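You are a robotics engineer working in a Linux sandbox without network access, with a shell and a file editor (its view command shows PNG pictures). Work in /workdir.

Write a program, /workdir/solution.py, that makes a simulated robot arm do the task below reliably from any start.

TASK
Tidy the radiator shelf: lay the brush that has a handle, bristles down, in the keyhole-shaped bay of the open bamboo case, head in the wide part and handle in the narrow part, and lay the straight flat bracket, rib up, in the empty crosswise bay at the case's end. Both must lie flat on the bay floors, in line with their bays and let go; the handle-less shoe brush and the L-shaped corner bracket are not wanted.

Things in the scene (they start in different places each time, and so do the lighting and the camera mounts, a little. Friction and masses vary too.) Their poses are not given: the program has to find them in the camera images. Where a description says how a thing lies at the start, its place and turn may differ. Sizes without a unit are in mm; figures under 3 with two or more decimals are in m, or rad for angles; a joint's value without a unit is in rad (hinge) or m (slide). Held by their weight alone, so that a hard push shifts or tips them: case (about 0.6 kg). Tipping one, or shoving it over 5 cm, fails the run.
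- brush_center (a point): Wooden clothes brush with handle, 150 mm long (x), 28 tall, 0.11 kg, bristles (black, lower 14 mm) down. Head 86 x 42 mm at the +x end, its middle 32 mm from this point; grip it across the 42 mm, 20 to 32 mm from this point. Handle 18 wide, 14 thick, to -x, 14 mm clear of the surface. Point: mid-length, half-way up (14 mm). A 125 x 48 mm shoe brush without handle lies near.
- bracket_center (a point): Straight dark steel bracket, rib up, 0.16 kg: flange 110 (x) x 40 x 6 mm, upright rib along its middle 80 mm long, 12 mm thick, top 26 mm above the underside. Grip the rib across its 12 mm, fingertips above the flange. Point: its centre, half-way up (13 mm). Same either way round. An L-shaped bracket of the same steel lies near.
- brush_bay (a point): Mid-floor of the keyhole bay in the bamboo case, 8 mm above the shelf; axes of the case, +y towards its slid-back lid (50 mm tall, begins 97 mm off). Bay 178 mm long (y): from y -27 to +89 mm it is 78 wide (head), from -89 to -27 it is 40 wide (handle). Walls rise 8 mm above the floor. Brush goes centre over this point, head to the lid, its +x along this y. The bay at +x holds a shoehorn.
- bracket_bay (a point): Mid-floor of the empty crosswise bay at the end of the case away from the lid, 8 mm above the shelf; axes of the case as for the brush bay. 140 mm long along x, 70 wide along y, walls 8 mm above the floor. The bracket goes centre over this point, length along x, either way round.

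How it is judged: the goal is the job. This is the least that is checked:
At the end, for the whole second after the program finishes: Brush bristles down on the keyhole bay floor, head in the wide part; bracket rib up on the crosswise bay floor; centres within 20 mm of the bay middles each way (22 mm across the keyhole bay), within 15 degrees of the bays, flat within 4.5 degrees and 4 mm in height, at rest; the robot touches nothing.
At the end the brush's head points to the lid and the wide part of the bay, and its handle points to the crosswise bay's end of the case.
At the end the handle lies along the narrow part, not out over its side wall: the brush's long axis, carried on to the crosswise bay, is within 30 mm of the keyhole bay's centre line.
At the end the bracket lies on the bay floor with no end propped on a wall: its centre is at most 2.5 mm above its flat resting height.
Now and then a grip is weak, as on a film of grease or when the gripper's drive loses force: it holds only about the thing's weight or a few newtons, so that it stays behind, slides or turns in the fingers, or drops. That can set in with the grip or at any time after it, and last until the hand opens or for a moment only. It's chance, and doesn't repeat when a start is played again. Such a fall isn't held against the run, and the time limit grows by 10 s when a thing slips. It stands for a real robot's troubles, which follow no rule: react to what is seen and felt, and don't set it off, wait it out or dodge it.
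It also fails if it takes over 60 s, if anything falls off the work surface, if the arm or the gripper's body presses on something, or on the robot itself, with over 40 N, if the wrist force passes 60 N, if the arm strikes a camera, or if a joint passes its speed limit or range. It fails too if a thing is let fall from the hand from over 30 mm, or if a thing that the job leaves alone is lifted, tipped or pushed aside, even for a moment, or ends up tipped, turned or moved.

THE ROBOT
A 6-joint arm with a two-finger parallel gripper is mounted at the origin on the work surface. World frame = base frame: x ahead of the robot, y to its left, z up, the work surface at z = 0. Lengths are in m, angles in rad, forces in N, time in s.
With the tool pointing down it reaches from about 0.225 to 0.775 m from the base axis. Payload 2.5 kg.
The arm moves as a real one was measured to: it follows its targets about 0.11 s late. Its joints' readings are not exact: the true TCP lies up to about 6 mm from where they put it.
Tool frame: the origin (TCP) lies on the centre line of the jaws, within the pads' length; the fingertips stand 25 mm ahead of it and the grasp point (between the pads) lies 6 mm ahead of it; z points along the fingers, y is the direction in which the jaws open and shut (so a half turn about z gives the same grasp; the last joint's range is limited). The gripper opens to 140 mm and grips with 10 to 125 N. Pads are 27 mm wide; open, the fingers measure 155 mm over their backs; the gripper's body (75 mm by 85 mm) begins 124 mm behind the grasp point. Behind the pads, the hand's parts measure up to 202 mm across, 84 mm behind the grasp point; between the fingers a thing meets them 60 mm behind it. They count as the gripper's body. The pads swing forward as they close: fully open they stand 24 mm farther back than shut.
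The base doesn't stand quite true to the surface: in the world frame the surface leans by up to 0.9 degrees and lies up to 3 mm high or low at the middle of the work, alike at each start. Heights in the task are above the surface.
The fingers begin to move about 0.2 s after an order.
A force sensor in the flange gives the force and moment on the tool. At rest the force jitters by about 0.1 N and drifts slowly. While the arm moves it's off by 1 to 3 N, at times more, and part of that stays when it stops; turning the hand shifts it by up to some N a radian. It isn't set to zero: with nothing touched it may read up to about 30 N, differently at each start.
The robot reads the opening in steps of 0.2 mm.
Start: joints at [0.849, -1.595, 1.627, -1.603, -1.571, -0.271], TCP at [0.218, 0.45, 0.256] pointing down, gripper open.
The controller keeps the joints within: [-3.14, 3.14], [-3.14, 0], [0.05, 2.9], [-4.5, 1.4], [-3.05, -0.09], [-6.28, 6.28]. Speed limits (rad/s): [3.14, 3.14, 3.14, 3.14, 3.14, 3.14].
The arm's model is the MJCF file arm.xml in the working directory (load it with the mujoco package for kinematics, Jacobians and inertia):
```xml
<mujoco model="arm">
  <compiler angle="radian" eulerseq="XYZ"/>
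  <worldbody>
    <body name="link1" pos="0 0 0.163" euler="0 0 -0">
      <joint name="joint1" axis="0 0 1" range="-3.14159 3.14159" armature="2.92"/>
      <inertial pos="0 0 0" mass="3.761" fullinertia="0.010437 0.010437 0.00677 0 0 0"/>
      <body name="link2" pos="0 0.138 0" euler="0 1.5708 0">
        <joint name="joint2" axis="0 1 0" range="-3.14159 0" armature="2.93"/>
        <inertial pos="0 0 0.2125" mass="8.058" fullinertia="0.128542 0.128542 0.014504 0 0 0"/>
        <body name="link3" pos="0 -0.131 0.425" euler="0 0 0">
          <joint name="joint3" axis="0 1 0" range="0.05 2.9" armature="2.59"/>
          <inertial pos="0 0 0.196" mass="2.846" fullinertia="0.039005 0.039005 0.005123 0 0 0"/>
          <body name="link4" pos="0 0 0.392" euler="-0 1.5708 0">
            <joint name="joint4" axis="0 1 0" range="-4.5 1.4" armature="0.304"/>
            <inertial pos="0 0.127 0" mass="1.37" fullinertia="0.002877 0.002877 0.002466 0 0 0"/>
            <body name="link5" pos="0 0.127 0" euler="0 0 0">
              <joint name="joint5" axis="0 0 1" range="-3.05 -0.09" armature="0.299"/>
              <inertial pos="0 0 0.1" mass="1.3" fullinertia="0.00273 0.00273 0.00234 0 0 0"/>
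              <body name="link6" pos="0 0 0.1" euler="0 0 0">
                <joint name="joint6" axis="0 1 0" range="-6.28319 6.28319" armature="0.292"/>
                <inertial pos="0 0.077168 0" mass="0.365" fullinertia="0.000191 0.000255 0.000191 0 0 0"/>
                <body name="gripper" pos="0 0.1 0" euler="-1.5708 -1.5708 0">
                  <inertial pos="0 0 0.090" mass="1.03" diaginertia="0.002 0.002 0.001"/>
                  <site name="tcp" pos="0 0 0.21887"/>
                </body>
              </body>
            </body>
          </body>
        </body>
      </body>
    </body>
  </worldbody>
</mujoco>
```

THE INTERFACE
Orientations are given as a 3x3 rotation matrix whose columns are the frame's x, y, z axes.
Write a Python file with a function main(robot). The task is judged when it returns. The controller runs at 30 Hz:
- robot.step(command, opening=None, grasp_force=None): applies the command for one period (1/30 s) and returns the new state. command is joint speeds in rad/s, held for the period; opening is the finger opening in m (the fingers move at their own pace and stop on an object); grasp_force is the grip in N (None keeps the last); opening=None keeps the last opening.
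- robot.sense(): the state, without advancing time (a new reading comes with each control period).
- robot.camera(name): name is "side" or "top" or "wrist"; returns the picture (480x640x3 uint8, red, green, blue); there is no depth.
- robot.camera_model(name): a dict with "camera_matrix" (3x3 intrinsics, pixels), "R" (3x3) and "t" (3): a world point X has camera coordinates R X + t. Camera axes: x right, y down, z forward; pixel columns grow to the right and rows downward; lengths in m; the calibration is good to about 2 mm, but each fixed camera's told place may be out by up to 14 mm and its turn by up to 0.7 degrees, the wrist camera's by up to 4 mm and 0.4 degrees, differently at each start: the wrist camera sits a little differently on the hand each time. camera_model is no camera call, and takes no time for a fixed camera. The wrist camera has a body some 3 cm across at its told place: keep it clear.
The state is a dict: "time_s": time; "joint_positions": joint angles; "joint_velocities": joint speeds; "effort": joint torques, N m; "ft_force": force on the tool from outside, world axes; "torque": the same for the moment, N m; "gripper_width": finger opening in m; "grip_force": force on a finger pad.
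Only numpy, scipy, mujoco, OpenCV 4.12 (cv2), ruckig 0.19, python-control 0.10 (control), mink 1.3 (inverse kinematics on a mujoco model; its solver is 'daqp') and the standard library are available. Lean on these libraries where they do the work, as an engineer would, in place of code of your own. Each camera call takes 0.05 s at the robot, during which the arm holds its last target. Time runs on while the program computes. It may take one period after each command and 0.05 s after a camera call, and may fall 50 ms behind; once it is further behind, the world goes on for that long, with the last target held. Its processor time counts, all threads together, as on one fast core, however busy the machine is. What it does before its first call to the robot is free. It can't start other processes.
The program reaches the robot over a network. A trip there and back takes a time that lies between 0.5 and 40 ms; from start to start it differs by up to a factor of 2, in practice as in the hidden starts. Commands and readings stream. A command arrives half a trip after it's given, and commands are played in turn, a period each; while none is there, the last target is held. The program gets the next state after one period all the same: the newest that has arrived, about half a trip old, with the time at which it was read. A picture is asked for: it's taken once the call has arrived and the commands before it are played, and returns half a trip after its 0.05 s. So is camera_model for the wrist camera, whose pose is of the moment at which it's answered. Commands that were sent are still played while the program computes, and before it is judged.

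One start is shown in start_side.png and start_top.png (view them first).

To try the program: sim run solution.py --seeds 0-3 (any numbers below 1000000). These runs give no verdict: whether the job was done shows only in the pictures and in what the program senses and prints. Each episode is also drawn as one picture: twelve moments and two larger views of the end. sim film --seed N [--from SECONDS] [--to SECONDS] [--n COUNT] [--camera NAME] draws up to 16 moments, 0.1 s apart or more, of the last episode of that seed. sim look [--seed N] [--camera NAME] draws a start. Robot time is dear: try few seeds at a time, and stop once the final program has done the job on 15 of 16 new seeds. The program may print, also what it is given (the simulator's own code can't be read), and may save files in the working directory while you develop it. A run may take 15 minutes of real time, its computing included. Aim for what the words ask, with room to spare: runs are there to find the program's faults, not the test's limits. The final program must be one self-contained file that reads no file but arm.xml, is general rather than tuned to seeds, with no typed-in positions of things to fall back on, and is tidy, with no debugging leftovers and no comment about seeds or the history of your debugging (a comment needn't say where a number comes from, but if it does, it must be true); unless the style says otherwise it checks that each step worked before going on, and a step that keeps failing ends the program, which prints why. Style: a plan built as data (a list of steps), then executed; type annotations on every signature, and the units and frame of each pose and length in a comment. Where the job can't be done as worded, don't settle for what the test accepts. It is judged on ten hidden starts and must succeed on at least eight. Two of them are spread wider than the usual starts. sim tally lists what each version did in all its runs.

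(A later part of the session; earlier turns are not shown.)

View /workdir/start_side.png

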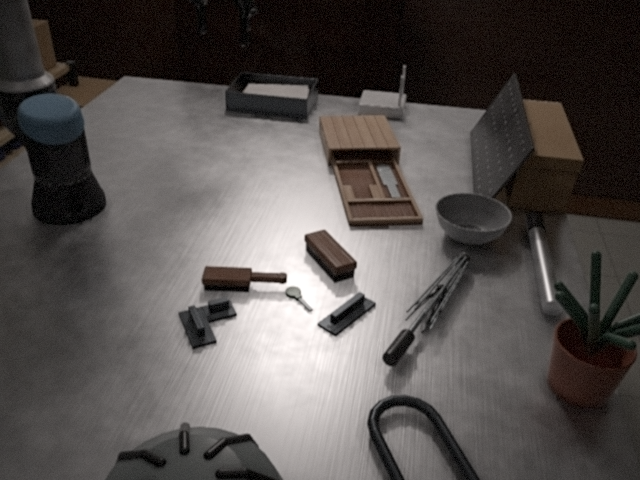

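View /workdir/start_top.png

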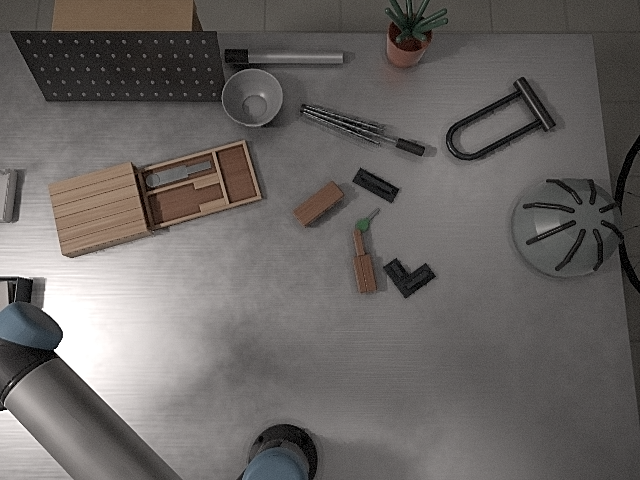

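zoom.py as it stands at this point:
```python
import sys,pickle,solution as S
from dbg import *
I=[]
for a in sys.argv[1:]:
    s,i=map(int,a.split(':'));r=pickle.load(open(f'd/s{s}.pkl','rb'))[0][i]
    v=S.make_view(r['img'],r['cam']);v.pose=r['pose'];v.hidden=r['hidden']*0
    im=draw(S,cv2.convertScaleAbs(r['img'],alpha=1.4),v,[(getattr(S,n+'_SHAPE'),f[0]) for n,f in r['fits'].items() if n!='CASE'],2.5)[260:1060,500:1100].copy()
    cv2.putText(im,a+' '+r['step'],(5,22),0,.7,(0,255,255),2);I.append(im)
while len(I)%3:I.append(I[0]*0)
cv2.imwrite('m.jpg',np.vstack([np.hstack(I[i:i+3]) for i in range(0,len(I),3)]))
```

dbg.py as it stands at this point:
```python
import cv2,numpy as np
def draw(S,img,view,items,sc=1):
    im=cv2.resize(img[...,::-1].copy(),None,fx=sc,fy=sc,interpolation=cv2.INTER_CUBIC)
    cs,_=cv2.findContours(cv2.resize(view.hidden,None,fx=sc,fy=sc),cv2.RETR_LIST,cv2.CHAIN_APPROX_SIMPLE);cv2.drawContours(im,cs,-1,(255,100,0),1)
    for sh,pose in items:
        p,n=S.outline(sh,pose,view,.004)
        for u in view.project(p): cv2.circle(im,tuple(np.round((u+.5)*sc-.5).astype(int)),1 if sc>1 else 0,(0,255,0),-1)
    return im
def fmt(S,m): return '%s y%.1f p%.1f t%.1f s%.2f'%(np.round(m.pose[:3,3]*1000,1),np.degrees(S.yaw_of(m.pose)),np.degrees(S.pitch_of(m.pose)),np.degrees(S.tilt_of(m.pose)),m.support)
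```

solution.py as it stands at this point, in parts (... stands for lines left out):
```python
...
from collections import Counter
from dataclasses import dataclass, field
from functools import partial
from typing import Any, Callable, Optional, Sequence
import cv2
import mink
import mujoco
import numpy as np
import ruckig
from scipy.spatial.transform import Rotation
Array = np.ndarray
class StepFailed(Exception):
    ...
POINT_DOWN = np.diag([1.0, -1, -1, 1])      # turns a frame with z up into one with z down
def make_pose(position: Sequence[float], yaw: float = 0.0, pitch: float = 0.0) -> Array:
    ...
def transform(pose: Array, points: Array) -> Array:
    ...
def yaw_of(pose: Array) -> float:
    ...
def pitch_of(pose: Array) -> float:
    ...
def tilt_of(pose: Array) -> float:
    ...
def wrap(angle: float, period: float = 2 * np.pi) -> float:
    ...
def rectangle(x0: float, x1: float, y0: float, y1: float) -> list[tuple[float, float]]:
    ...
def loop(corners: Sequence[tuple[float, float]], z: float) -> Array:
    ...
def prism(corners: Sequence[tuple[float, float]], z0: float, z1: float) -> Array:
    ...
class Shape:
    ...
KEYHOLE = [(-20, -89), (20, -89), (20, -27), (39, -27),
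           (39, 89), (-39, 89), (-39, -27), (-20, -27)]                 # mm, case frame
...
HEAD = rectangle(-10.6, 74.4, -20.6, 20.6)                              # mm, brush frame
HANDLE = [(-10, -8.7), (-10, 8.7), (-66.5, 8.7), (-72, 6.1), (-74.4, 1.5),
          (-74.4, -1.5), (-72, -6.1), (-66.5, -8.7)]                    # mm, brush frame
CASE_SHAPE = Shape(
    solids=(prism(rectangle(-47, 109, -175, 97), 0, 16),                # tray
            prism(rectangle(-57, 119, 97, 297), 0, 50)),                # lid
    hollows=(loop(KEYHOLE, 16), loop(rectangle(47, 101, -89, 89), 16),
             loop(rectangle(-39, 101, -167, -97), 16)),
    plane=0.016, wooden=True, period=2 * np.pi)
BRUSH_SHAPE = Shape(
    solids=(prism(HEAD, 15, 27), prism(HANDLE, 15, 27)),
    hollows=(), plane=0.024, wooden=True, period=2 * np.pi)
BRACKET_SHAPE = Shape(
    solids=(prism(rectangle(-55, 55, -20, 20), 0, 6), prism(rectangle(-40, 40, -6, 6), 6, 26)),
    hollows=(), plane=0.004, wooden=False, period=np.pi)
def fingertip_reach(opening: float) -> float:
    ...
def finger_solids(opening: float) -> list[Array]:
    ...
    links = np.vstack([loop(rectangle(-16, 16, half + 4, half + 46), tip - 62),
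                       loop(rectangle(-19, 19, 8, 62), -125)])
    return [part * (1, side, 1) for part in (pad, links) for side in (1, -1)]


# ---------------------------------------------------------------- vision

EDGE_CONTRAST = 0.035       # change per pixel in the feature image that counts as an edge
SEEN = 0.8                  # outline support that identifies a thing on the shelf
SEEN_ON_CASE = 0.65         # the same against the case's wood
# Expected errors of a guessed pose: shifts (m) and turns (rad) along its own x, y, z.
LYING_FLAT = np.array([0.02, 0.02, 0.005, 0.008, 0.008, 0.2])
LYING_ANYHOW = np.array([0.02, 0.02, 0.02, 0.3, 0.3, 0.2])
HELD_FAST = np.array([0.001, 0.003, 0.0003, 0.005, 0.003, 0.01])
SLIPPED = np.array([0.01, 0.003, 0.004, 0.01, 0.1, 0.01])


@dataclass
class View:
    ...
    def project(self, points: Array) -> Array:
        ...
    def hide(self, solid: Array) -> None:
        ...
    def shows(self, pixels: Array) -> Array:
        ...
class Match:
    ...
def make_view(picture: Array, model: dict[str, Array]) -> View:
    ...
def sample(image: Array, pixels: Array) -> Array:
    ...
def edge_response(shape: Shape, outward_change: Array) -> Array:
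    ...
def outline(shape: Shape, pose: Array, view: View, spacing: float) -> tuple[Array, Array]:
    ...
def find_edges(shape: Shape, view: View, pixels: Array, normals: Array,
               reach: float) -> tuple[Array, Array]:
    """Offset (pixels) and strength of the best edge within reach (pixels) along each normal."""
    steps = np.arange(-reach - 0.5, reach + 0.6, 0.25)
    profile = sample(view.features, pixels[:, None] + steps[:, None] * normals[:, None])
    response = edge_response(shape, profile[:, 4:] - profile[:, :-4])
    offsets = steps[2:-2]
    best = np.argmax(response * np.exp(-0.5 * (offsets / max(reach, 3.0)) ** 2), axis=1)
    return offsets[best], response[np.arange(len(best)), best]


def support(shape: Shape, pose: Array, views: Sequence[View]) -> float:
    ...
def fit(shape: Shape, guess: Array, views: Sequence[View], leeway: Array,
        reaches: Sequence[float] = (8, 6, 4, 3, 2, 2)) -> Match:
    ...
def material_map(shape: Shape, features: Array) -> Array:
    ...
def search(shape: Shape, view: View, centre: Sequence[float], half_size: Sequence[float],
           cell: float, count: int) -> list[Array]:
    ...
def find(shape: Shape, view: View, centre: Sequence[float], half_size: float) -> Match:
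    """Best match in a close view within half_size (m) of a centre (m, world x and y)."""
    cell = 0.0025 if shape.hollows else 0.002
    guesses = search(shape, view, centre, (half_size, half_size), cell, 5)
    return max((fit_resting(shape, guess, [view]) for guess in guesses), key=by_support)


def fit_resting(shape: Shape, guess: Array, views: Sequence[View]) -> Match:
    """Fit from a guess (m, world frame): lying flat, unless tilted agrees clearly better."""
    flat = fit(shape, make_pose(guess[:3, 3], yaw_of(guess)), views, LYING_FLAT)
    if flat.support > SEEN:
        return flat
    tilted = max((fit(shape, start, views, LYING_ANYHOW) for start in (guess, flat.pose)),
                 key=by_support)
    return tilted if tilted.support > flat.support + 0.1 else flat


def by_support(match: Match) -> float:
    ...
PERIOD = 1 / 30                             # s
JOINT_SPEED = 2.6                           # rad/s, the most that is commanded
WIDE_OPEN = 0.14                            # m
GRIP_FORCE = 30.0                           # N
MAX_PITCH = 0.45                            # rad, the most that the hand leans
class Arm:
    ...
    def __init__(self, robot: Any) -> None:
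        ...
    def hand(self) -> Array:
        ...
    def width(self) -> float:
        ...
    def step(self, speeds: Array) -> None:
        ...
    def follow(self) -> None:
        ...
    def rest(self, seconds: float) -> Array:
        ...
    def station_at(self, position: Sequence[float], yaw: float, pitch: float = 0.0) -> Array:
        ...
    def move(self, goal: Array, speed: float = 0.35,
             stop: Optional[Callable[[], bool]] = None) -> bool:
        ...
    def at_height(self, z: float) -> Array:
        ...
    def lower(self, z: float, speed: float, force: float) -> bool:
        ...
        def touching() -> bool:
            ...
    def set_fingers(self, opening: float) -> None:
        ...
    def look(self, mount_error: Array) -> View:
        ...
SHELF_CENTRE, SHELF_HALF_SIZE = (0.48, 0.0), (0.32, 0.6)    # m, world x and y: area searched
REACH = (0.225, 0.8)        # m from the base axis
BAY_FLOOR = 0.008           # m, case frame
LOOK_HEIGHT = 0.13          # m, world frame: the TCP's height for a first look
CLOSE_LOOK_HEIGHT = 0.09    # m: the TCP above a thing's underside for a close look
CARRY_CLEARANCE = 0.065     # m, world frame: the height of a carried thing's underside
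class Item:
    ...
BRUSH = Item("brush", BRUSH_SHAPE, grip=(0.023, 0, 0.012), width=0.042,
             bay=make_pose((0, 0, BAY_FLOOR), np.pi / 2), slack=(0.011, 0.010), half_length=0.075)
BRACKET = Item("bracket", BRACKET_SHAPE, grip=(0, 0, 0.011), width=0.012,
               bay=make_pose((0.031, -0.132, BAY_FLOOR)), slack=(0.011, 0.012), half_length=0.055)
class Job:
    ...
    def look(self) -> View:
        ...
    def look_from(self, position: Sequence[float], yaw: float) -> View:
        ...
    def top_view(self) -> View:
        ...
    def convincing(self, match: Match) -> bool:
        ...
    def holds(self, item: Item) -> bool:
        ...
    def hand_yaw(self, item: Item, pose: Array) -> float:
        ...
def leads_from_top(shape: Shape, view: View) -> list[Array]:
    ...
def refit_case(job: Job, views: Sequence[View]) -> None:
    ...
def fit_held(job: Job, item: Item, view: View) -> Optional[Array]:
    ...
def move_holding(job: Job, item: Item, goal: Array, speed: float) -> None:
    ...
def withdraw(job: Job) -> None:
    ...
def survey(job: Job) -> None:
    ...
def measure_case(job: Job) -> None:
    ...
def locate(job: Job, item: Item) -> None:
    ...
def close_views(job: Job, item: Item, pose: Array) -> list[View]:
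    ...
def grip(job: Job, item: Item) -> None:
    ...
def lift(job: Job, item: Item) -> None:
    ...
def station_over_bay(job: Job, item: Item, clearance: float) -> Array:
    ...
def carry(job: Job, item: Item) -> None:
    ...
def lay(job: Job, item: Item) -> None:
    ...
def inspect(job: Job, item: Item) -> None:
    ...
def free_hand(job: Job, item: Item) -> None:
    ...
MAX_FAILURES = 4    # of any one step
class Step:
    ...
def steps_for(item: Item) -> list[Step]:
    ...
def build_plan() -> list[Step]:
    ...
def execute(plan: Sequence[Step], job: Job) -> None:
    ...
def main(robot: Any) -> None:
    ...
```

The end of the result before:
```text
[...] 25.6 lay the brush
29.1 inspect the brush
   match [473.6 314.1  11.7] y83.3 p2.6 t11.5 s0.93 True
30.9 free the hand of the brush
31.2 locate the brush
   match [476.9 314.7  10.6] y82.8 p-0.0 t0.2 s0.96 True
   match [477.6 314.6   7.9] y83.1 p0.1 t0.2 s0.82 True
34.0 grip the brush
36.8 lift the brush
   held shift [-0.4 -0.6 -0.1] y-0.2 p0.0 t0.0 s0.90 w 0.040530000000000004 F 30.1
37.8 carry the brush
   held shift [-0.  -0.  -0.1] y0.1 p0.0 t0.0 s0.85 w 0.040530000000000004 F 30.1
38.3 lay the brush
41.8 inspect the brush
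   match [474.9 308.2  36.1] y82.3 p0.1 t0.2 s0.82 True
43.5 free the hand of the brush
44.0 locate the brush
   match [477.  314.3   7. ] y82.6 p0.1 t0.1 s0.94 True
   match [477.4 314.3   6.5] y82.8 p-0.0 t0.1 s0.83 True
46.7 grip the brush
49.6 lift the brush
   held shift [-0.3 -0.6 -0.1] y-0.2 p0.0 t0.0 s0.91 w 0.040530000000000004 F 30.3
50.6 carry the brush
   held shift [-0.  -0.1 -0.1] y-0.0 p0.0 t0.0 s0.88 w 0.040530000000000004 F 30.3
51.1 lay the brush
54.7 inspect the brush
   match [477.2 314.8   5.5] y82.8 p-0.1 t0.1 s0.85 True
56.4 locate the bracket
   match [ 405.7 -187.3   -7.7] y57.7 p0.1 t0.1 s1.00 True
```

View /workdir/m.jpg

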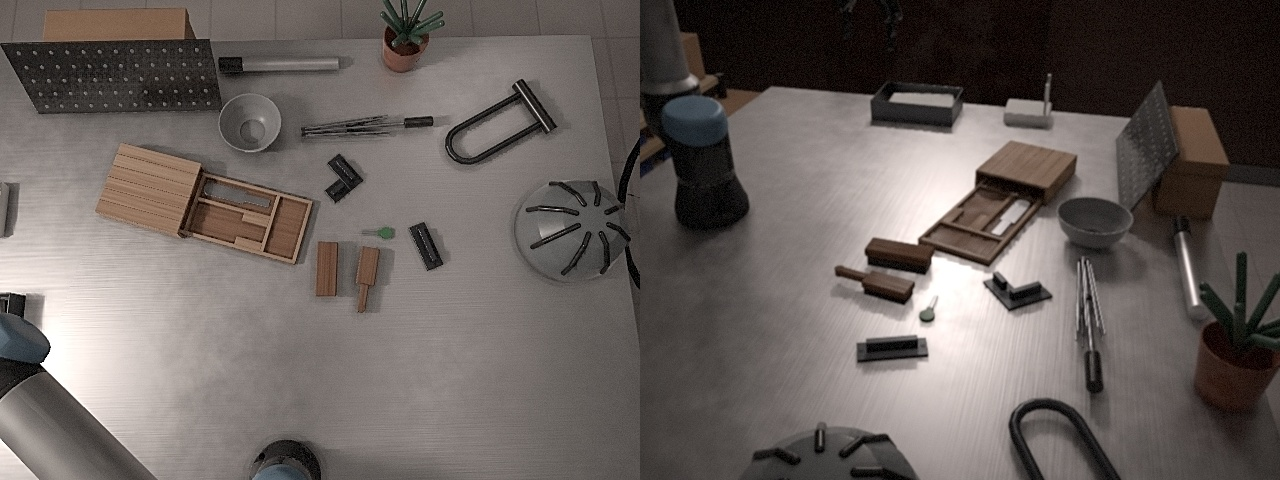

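```bash
cd /workdir; python - <<'E'
import pickle,numpy as np,cv2
o=pickle.load(open('d/p504332.pkl','rb'))
P=[v['cam']['camera_matrix']@np.c_[v['cam']['R'],v['cam']['t']] for v in o[:2]]
X=cv2.triangulatePoints(P[0],P[1],np.array([[250.],[123]]),np.array([[455.],[216]]));print(X[:3,0]/X[3])
for s in(2,5):print([(i,r['step'][:4],round(r['t'],1)) for i,r in enumerate(pickle.load(open(f'd/s{s}.pkl','rb'))[0])])
E
python zoom.py 2:19 2:20 2:3 5:13 5:14 5:21; ls d
```

View /workdir/m.jpg

```text
[0.7927645  0.071172   0.06073596]
[(0, 'surv', 0.1), (1, 'meas', 2.9), (2, 'meas', 5.3), (3, 'loca', 7.3), (4, 'loca', 8.3), (5, 'loca', 9.2), (6, 'lift', 13.2), (7, 'loca', 16.9), (8, 'loca', 18.0), (9, 'loca', 18.9), (10, 'lift', 22.7), (11, 'carr', 23.9), (12, 'insp', 28.1), (13, 'insp', 29.0), (14, 'loca', 31.6), (15, 'loca', 32.6), (16, 'loca', 33.5), (17, 'lift', 37.5), (18, 'loca', 41.5), (19, 'loca', 42.8), (20, 'loca', 43.7), (21, 'loca', 47.4), (22, 'loca', 49.6), (23, 'loca', 50.9), (24, 'loca', 51.8), (25, 'loca', 53.7), (26, 'loca', 56.2), (27, 'loca', 57.6), (28, 'loca', 58.6)]
[(0, 'surv', 0.1), (1, 'meas', 2.7), (2, 'meas', 5.1), (3, 'loca', 8.0), (4, 'loca', 9.0), (5, 'loca', 9.9), (6, 'lift', 13.8), (7, 'carr', 17.1), (8, 'loca', 18.9), (9, 'loca', 19.9), (10, 'loca', 20.8), (11, 'lift', 24.7), (12, 'carr', 25.6), (13, 'insp', 30.0), (14, 'insp', 30.9), (15, 'loca', 32.0), (16, 'loca', 33.0), (17, 'loca', 34.0), (18, 'lift', 37.8), (19, 'carr', 38.3), (20, 'insp', 42.6), (21, 'insp', 43.5), (22, 'loca', 44.8), (23, 'loca', 45.8), (24, 'loca', 46.7), (25, 'lift', 50.6), (26, 'carr', 51.1), (27, 'insp', 55.5), (28, 'insp', 56.4), (29, 'loca', 58.7), (30, 'loca', 59.7)]
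p504332.pkl
s0.pkl
s0.txt
s1.pkl
s1.txt
s15.pkl
s15.txt
s18.pkl
s18.txt
s2.pkl
s2.txt
s22.pkl
s22.txt
s3.pkl
s3.txt
s4.pkl
s4.txt
s5.pkl
s5.txt
```

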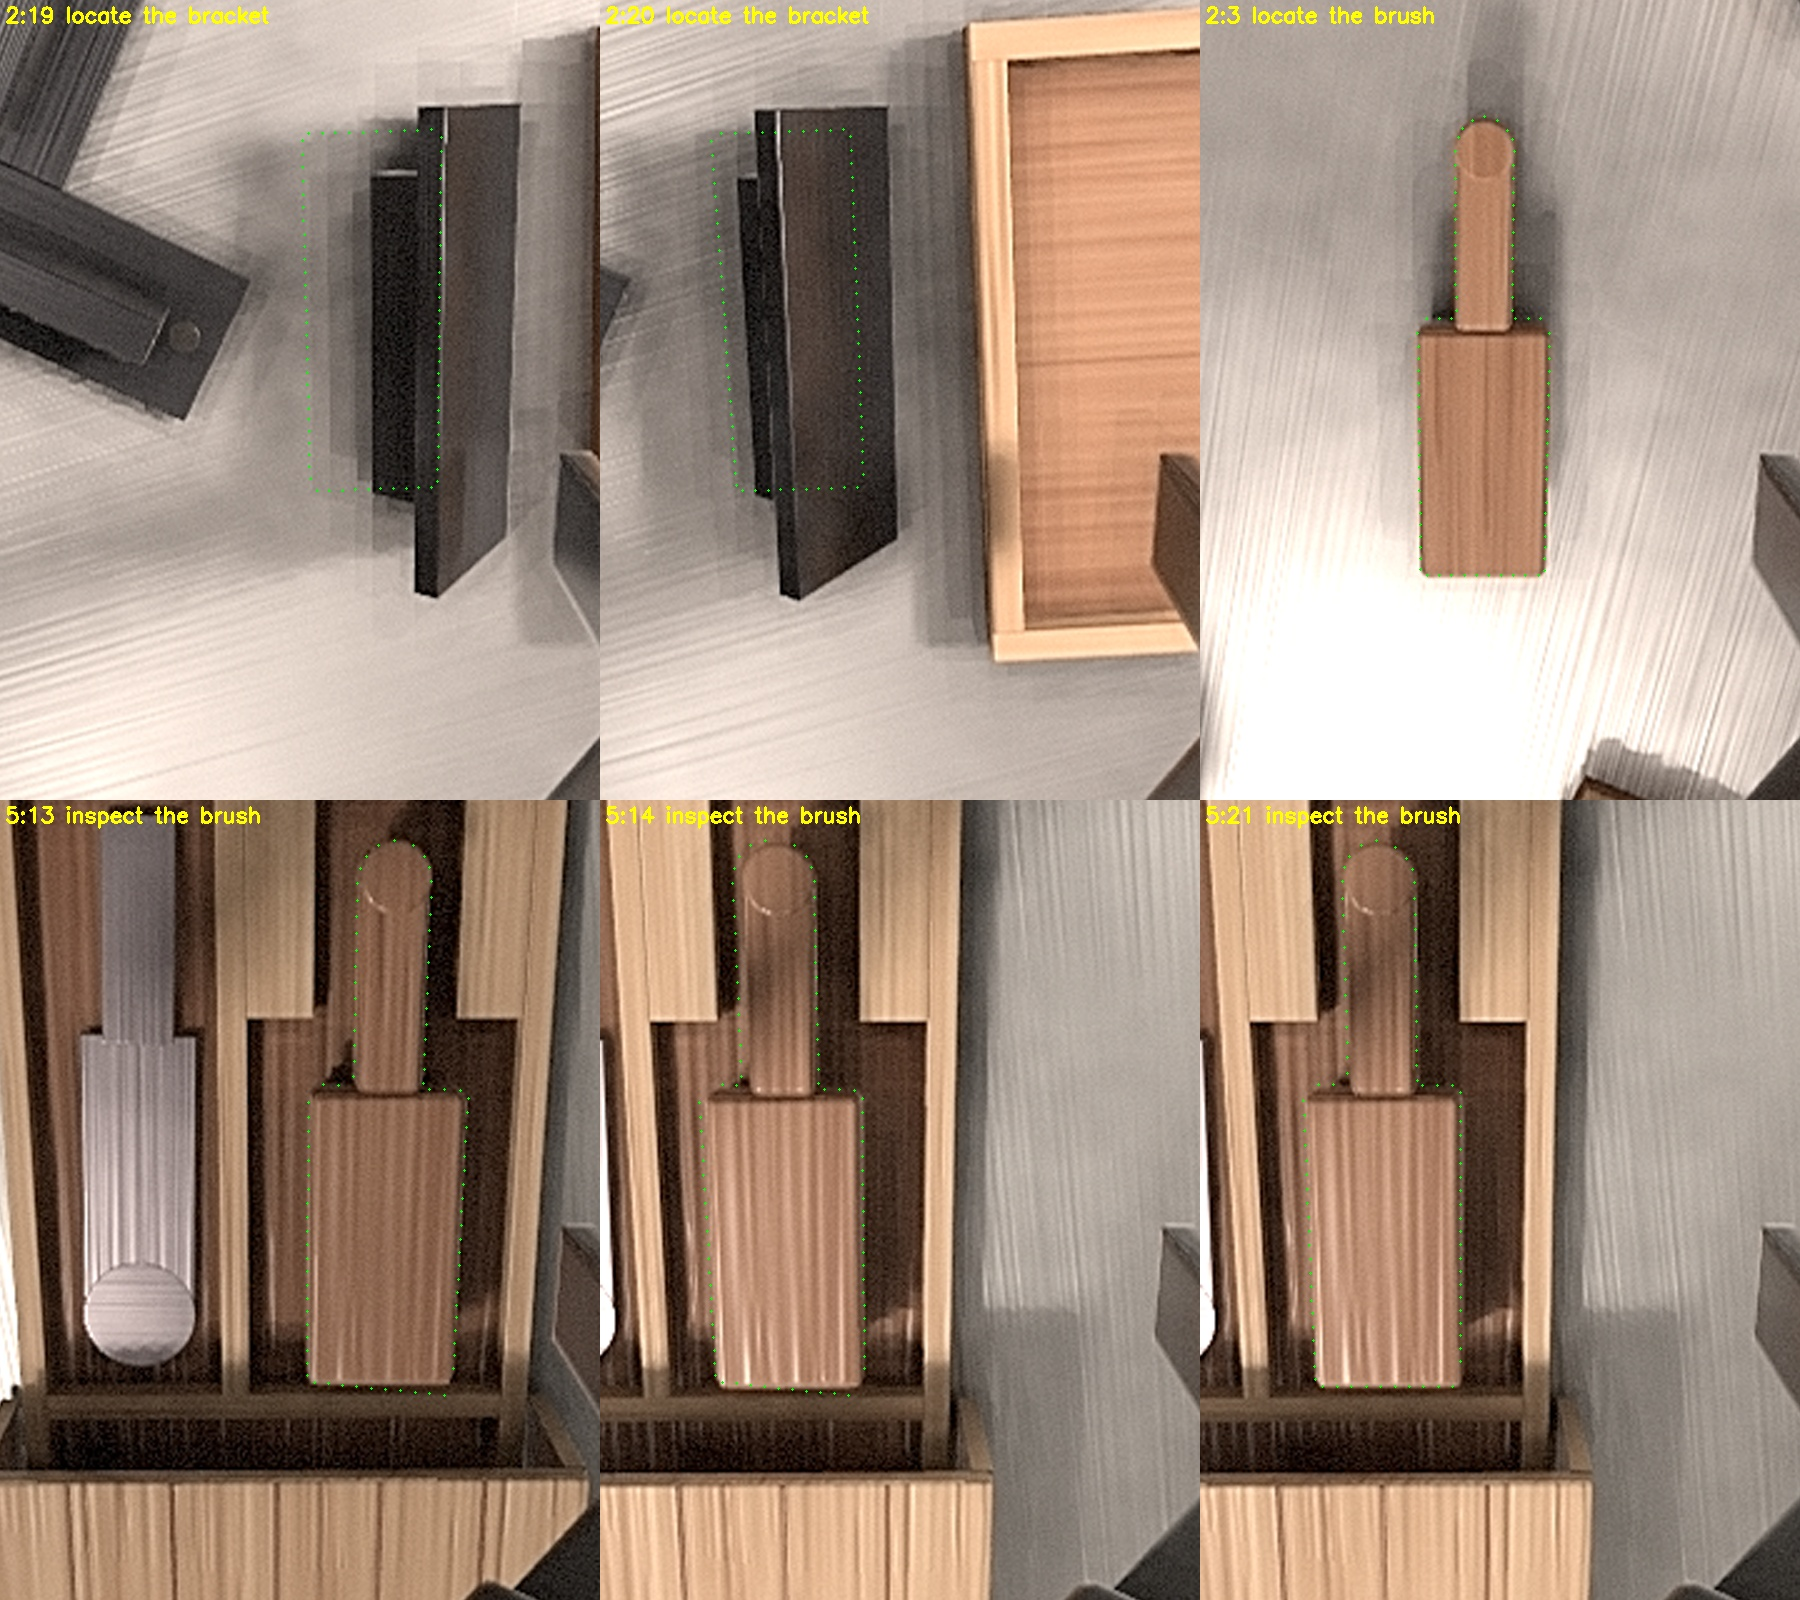

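```bash
cd /workdir; cat > t4.py <<'E'
import solution as S,pickle,sys
from dbg import *
def V(r):
    v=S.make_view(r['img'],r['cam']);v.pose=r['pose'];v.hidden=r['hidden'];return v
if __name__=='__main__':
  for s in sys.argv[1:]:
    L=pickle.load(open(f'd/s{s}.pkl','rb'))[0];idx=[i for i,r in enumerate(L) if r['step'].startswith('insp')]
    for i in idx[::2]:
        it=S.BRUSH if 'brush' in L[i]['step'] else S.BRACKET;vs=[V(L[i]),V(L[i+1])]
        c=S.fit(S.CASE_SHAPE,L[i]['case'],vs,S.LYING_FLAT);bay=c.pose@it.bay;inv=np.linalg.inv(bay)
        o=[]
        for w in([vs[0]],[vs[1]],vs):
            m=S.fit(it.shape,bay,w,S.LYING_FLAT);o.append('%-22s %.2f'%(np.round((inv@m.pose)[:3,3]*1000,1),m.support))
        print(s,i,it.name[:5],'%.2f'%c.support,' | '.join(o))
E
python t4.py 0 1 15 18 22 2 3 4 5
python - <<'E'
import solution as S,pickle
from dbg import *
from t4 import V
L=pickle.load(open('/workdir/d/s5.pkl','rb'))[0];I=[]
for i in(13,14):
    f=V(L[i]).features[100:360,230:420]
    I+=[cv2.resize(np.clip(x,0,255).astype(np.uint8),None,fx=2.4,fy=2.4) for x in((f[...,0]-2.8)*100,f[...,1]*170)]
cv2.imwrite('m.jpg',np.hstack(I))
E
```

View /workdir/m.jpg

```text
0 8 brush 0.94 [ 0.6 -0.7  1.6]       0.96 | [ 1.  -0.3  3.4]       0.97 | [ 1.1 -0.5  1.8]       0.96
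0 15 brack 0.89 [-0.3 -0.1 -2.1]       1.00 | [ 0.4 -0.3 -1.2]       1.00 | [-0.  -0.3 -1.6]       0.99
0 17 brush 0.94 [ 0.6 -0.8  2.3]       0.98 | [ 0.8 -0.2  3.7]       0.97 | [ 1.1 -0.5  1.9]       0.96
1 8 brush 0.96 [-2.2 -0.8  4.1]       0.94 | [-0.1  0.3  7.8]       0.93 | [-1.  -0.6  2.7]       0.89
1 15 brack 0.96 [-0.7  0.   2.2]       1.00 | [0.6 0.4 1.4]          1.00 | [0.2 0.2 0.7]          0.99
1 17 brush 0.96 [-1.4 -1.1  7.8]       0.93 | [-0.2  0.5  7.7]       0.95 | [ 0.2 -0.7  5.1]       0.84
15 11 brush 0.97 [-0.5 -0.4  1.8]       0.93 | [0.3 0.2 3.1]          0.92 | [ 0.4 -0.1  1.3]       0.91
15 18 brack 0.98 [-2.9 -1.7  6.6]       0.89 | [ 1.  -0.5 -1.6]       0.96 | [ 0.3 -0.7 -0.1]       0.85
15 20 brush 0.98 [ 0.9  0.3 -1. ]       0.91 | [0.1 0.  3.3]          0.93 | [ 0.3 -0.1  1.7]       0.91
18 8 brush 0.98 [1.3 0.1 2.7]          0.96 | [1.7 1.1 4. ]          0.96 | [2.2 0.6 1.6]          0.94
18 15 brack 0.94 [-0.8  0.2 -1.5]       0.98 | [-0.6  0.2 -1.6]       0.98 | [-0.7  0.2 -1.6]       0.98
18 17 brush 0.97 [1.3 0.1 3. ]          0.97 | [1.8 1.1 3.8]          0.96 | [2.2 0.6 1.5]          0.94
22 8 brush 0.93 [-2.1 -0.5  3. ]       0.84 | [-1.3  0.4  3.8]       0.91 | [-1.2  0.1  2.4]       0.85
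22 15 brack 0.92 [-1.  -1.8 -1.3]       0.99 | [-1.6 -1.8 -0.3]       1.00 | [-1.2 -1.8 -0.8]       0.99
22 17 brush 0.93 [-1.3  0.8  1.2]       0.83 | [-2.2  0.5  5.5]       0.93 | [-1.8  0.4  4.1]       0.84
2 12 brush 0.97 [ 1.3 -0.5  1.4]       0.93 | [ 1.6 -0.2  2.3]       0.91 | [ 1.7 -0.4  0.8]       0.91
3 12 brush 0.97 [ 2.  -0.6  1.3]       0.88 | [ 2.7 -0.   2.6]       0.95 | [ 2.7 -0.3  0.9]       0.90
3 23 brack 0.93 [ 1.6 -0.8 -1.7]       1.00 | [ 0.4 -0.7 -2.1]       0.98 | [ 0.8 -0.8 -2.1]       0.97
3 25 brush 0.96 [ 2.  -0.5  1.5]       0.91 | [ 2.7 -0.   2.7]       0.96 | [ 2.7 -0.2  1.1]       0.90
4 12 brush 0.97 [-0.2 -0.9  2.8]       0.97 | [ 1.  -0.1  3.2]       0.97 | [ 1.  -0.6  1. ]       0.95
4 23 brack 0.94 [ 0.9 -1.  -1.9]       1.00 | [ 0.7 -1.   0.1]       0.96 | [ 1.  -0.9 -1.4]       0.97
4 25 brush 0.96 [ 0.6 -0.7  1.2]       0.97 | [ 1.  -0.2  2.8]       0.95 | [ 1.1 -0.6  1.1]       0.96
5 13 brush 0.94 [-0.1 -1.   3.3]       0.97 | [0.8 0.3 4.1]          0.80 | [ 1.1 -0.6  2.7]       0.79
5 20 brush 0.94 [-0.4 -0.8  3.3]       0.95 | [0.7 0.3 3. ]          0.79 | [ 0.5 -0.5  2.3]       0.80
5 27 brush 0.93 [-0.1 -0.7  3.5]       0.96 | [1.1 0.4 2.7]          0.86 | [ 1.  -0.2  1.7]       0.85
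```

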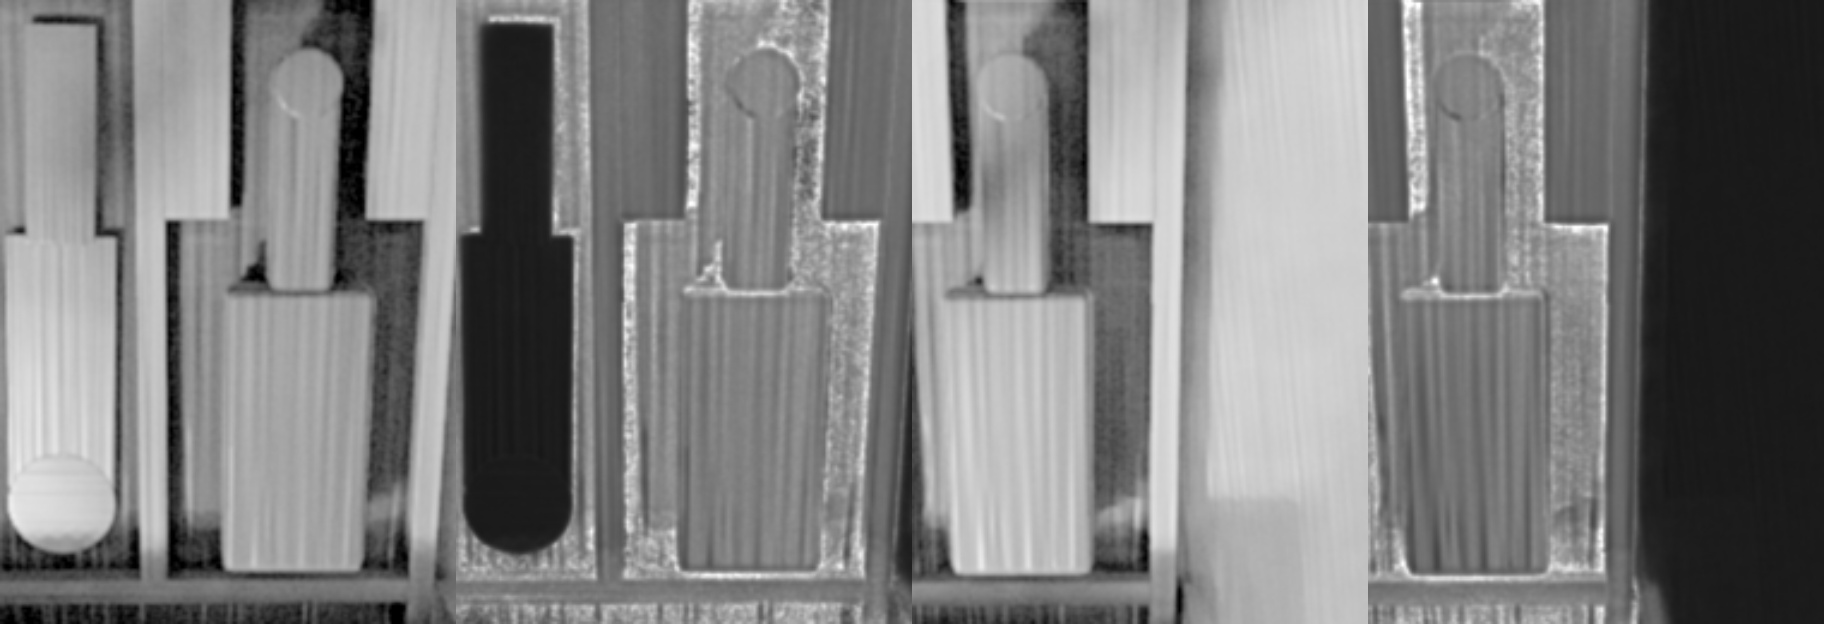

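```bash
cd /workdir; python - <<'E'
s=open('solution.py').read()
def R(a,b):
    global s
    assert s.count(a)==1,a
    s=s.replace(a,b)
R("""    profile = sample(view.features, pixels[:, None] + steps[:, None] * normals[:, None])
""","""    scan = pixels[:, None] + steps[:, None] * normals[:, None]
    tangents = normals[:, None, ::-1] * (1, -1)
    profile = np.mean([sample(view.features, scan + k * tangents) for k in (-2, 0, 2)], axis=0)
""")
R("""    flat = fit(shape, make_pose(guess[:3, 3], yaw_of(guess)), views, LYING_FLAT)
    if flat.support > SEEN:
        return flat
    tilted = max((fit(shape, start, views, LYING_ANYHOW) for start in (guess, flat.pose)),
                 key=by_support)
""","""    flat = fit(shape, guess, views, LYING_FLAT)
    if flat.support > SEEN:
        return flat
    tilted = fit(shape, flat.pose, views, LYING_ANYHOW)
""")
R("LYING_ANYHOW = np.array([0.02, 0.02, 0.02, 0.3, 0.3, 0.2])","LYING_ANYHOW = np.array([0.02, 0.02, 0.005, 0.15, 0.15, 0.2])")
R("""    return max((fit_resting(shape, guess, [view]) for guess in guesses), key=by_support)""","""    return max((fit(shape, guess, [view], LYING_FLAT) for guess in guesses), key=by_support)""")
open('solution.py','w').write(s)
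E
cat > t5.py <<'E'
import pickle,sys,types,numpy as np
from multiprocessing import Pool
src=open('solution.py').read()
def run(a):
    off,ec=a
    S=types.ModuleType('S');sys.modules['S']=S
    exec(src.replace("0.8) + 8","0.8) + %d"%off).replace("EDGE_CONTRAST = 0.035","EDGE_CONTRAST = %f"%ec),S.__dict__);S.cv2.setNumThreads(1)
    def V(r):
        v=S.make_view(r['img'],r['cam']);v.pose=r['pose'];v.hidden=r['hidden'].copy();return v
    R={}
    for s in (0,1,15,18,22,2,3,4,5):
        L=pickle.load(open(f'd/s{s}.pkl','rb'))[0];idx=[i for i,r in enumerate(L) if r['step'].startswith('insp')]
        for i in idx[::2]:
            it=S.BRUSH if 'brush' in L[i]['step'] else S.BRACKET;vs=[V(L[i]),V(L[i+1])]
            R.setdefault('T bay '+it.name,[]).append(S.fit(it.shape,L[i]['case']@it.bay,vs,S.LYING_FLAT).support)
        for it in(S.BRUSH,S.BRACKET):
            for i in(1,2):R.setdefault('F case '+it.name,[]).append(S.find(it.shape,V(L[i]),L[3]['case'][:2,3],.11).support)
            i=[k for k,r in enumerate(L) if r['step']=='locate the '+it.name][0]
            if i+2>=len(L):continue
            p=L[i+1]['fits'][it.name.upper()][0];v=V(L[i])
            R.setdefault('T shelf '+it.name,[]).append(S.fit(it.shape,p,[V(L[i+1]),V(L[i+2])],S.LYING_FLAT).support)
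            M=[S.fit_resting(it.shape,g,[v]) for g in S.search(it.shape,v,p[:2,3],(.2,.2),.002,8)]
            R.setdefault('F shelf '+it.name,[]).append(max([m.support for m in M if np.linalg.norm((m.pose-p)[:2,3])>.03]+[0]))
        R.setdefault('T case',[]).append(S.fit(S.CASE_SHAPE,L[3]['case'],[V(L[2])],S.LYING_FLAT).support)
    return str(a)+' '.join('| %s %.2f/%.2f'%(k,np.median(v),(min if k[0]=='T' else max)(v)) for k,v in sorted(R.items()))
for r in Pool(4).map(run,[(8,.035),(8,.05),(16,.025),(16,.035),(16,.05),(28,.02),(28,.03),(28,.04)]):print(r)
E
OMP_NUM_THREADS=1 python t5.py
```

```text
(8, 0.035)| F case bracket 0.85/0.91 | F case brush 0.65/0.82 | F shelf bracket 0.67/0.84 | F shelf brush 0.65/0.95 | T bay bracket 0.98/0.86 | T bay brush 0.91/0.81 | T case 0.93/0.88 | T shelf bracket 0.98/0.89 | T shelf brush 0.96/0.93
(8, 0.05)| F case bracket 0.85/0.90 | F case brush 0.63/0.73 | F shelf bracket 0.62/0.75 | F shelf brush 0.64/0.75 | T bay bracket 0.98/0.86 | T bay brush 0.88/0.80 | T case 0.93/0.88 | T shelf bracket 0.98/0.88 | T shelf brush 0.95/0.93
(16, 0.025)| F case bracket 0.84/0.91 | F case brush 0.67/0.84 | F shelf bracket 0.73/0.83 | F shelf brush 0.69/0.93 | T bay bracket 0.98/0.85 | T bay brush 0.91/0.79 | T case 0.93/0.89 | T shelf bracket 0.98/0.88 | T shelf brush 0.96/0.94
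(16, 0.035)| F case bracket 0.86/0.91 | F case brush 0.63/0.83 | F shelf bracket 0.68/0.84 | F shelf brush 0.65/0.92 | T bay bracket 0.98/0.86 | T bay brush 0.90/0.80 | T case 0.93/0.89 | T shelf bracket 0.98/0.88 | T shelf brush 0.96/0.94
(16, 0.05)| F case bracket 0.85/0.90 | F case brush 0.60/0.78 | F shelf bracket 0.67/0.75 | F shelf brush 0.64/0.72 | T bay bracket 0.98/0.86 | T bay brush 0.87/0.80 | T case 0.93/0.89 | T shelf bracket 0.98/0.88 | T shelf brush 0.96/0.94
(28, 0.02)| F case bracket 0.84/0.91 | F case brush 0.70/0.86 | F shelf bracket 0.74/0.83 | F shelf brush 0.67/0.89 | T bay bracket 0.98/0.86 | T bay brush 0.91/0.77 | T case 0.93/0.90 | T shelf bracket 0.98/0.88 | T shelf brush 0.97/0.94
(28, 0.03)| F case bracket 0.84/0.90 | F case brush 0.64/0.84 | F shelf bracket 0.67/0.79 | F shelf brush 0.66/0.87 | T bay bracket 0.98/0.86 | T bay brush 0.90/0.77 | T case 0.93/0.90 | T shelf bracket 0.98/0.88 | T shelf brush 0.97/0.94
(28, 0.04)| F case bracket 0.84/0.89 | F case brush 0.61/0.80 | F shelf bracket 0.67/0.77 | F shelf brush 0.64/0.83 | T bay bracket 0.98/0.86 | T bay brush 0.88/0.77 | T case 0.93/0.90 | T shelf bracket 0.98/0.88 | T shelf brush 0.97/0.94
```

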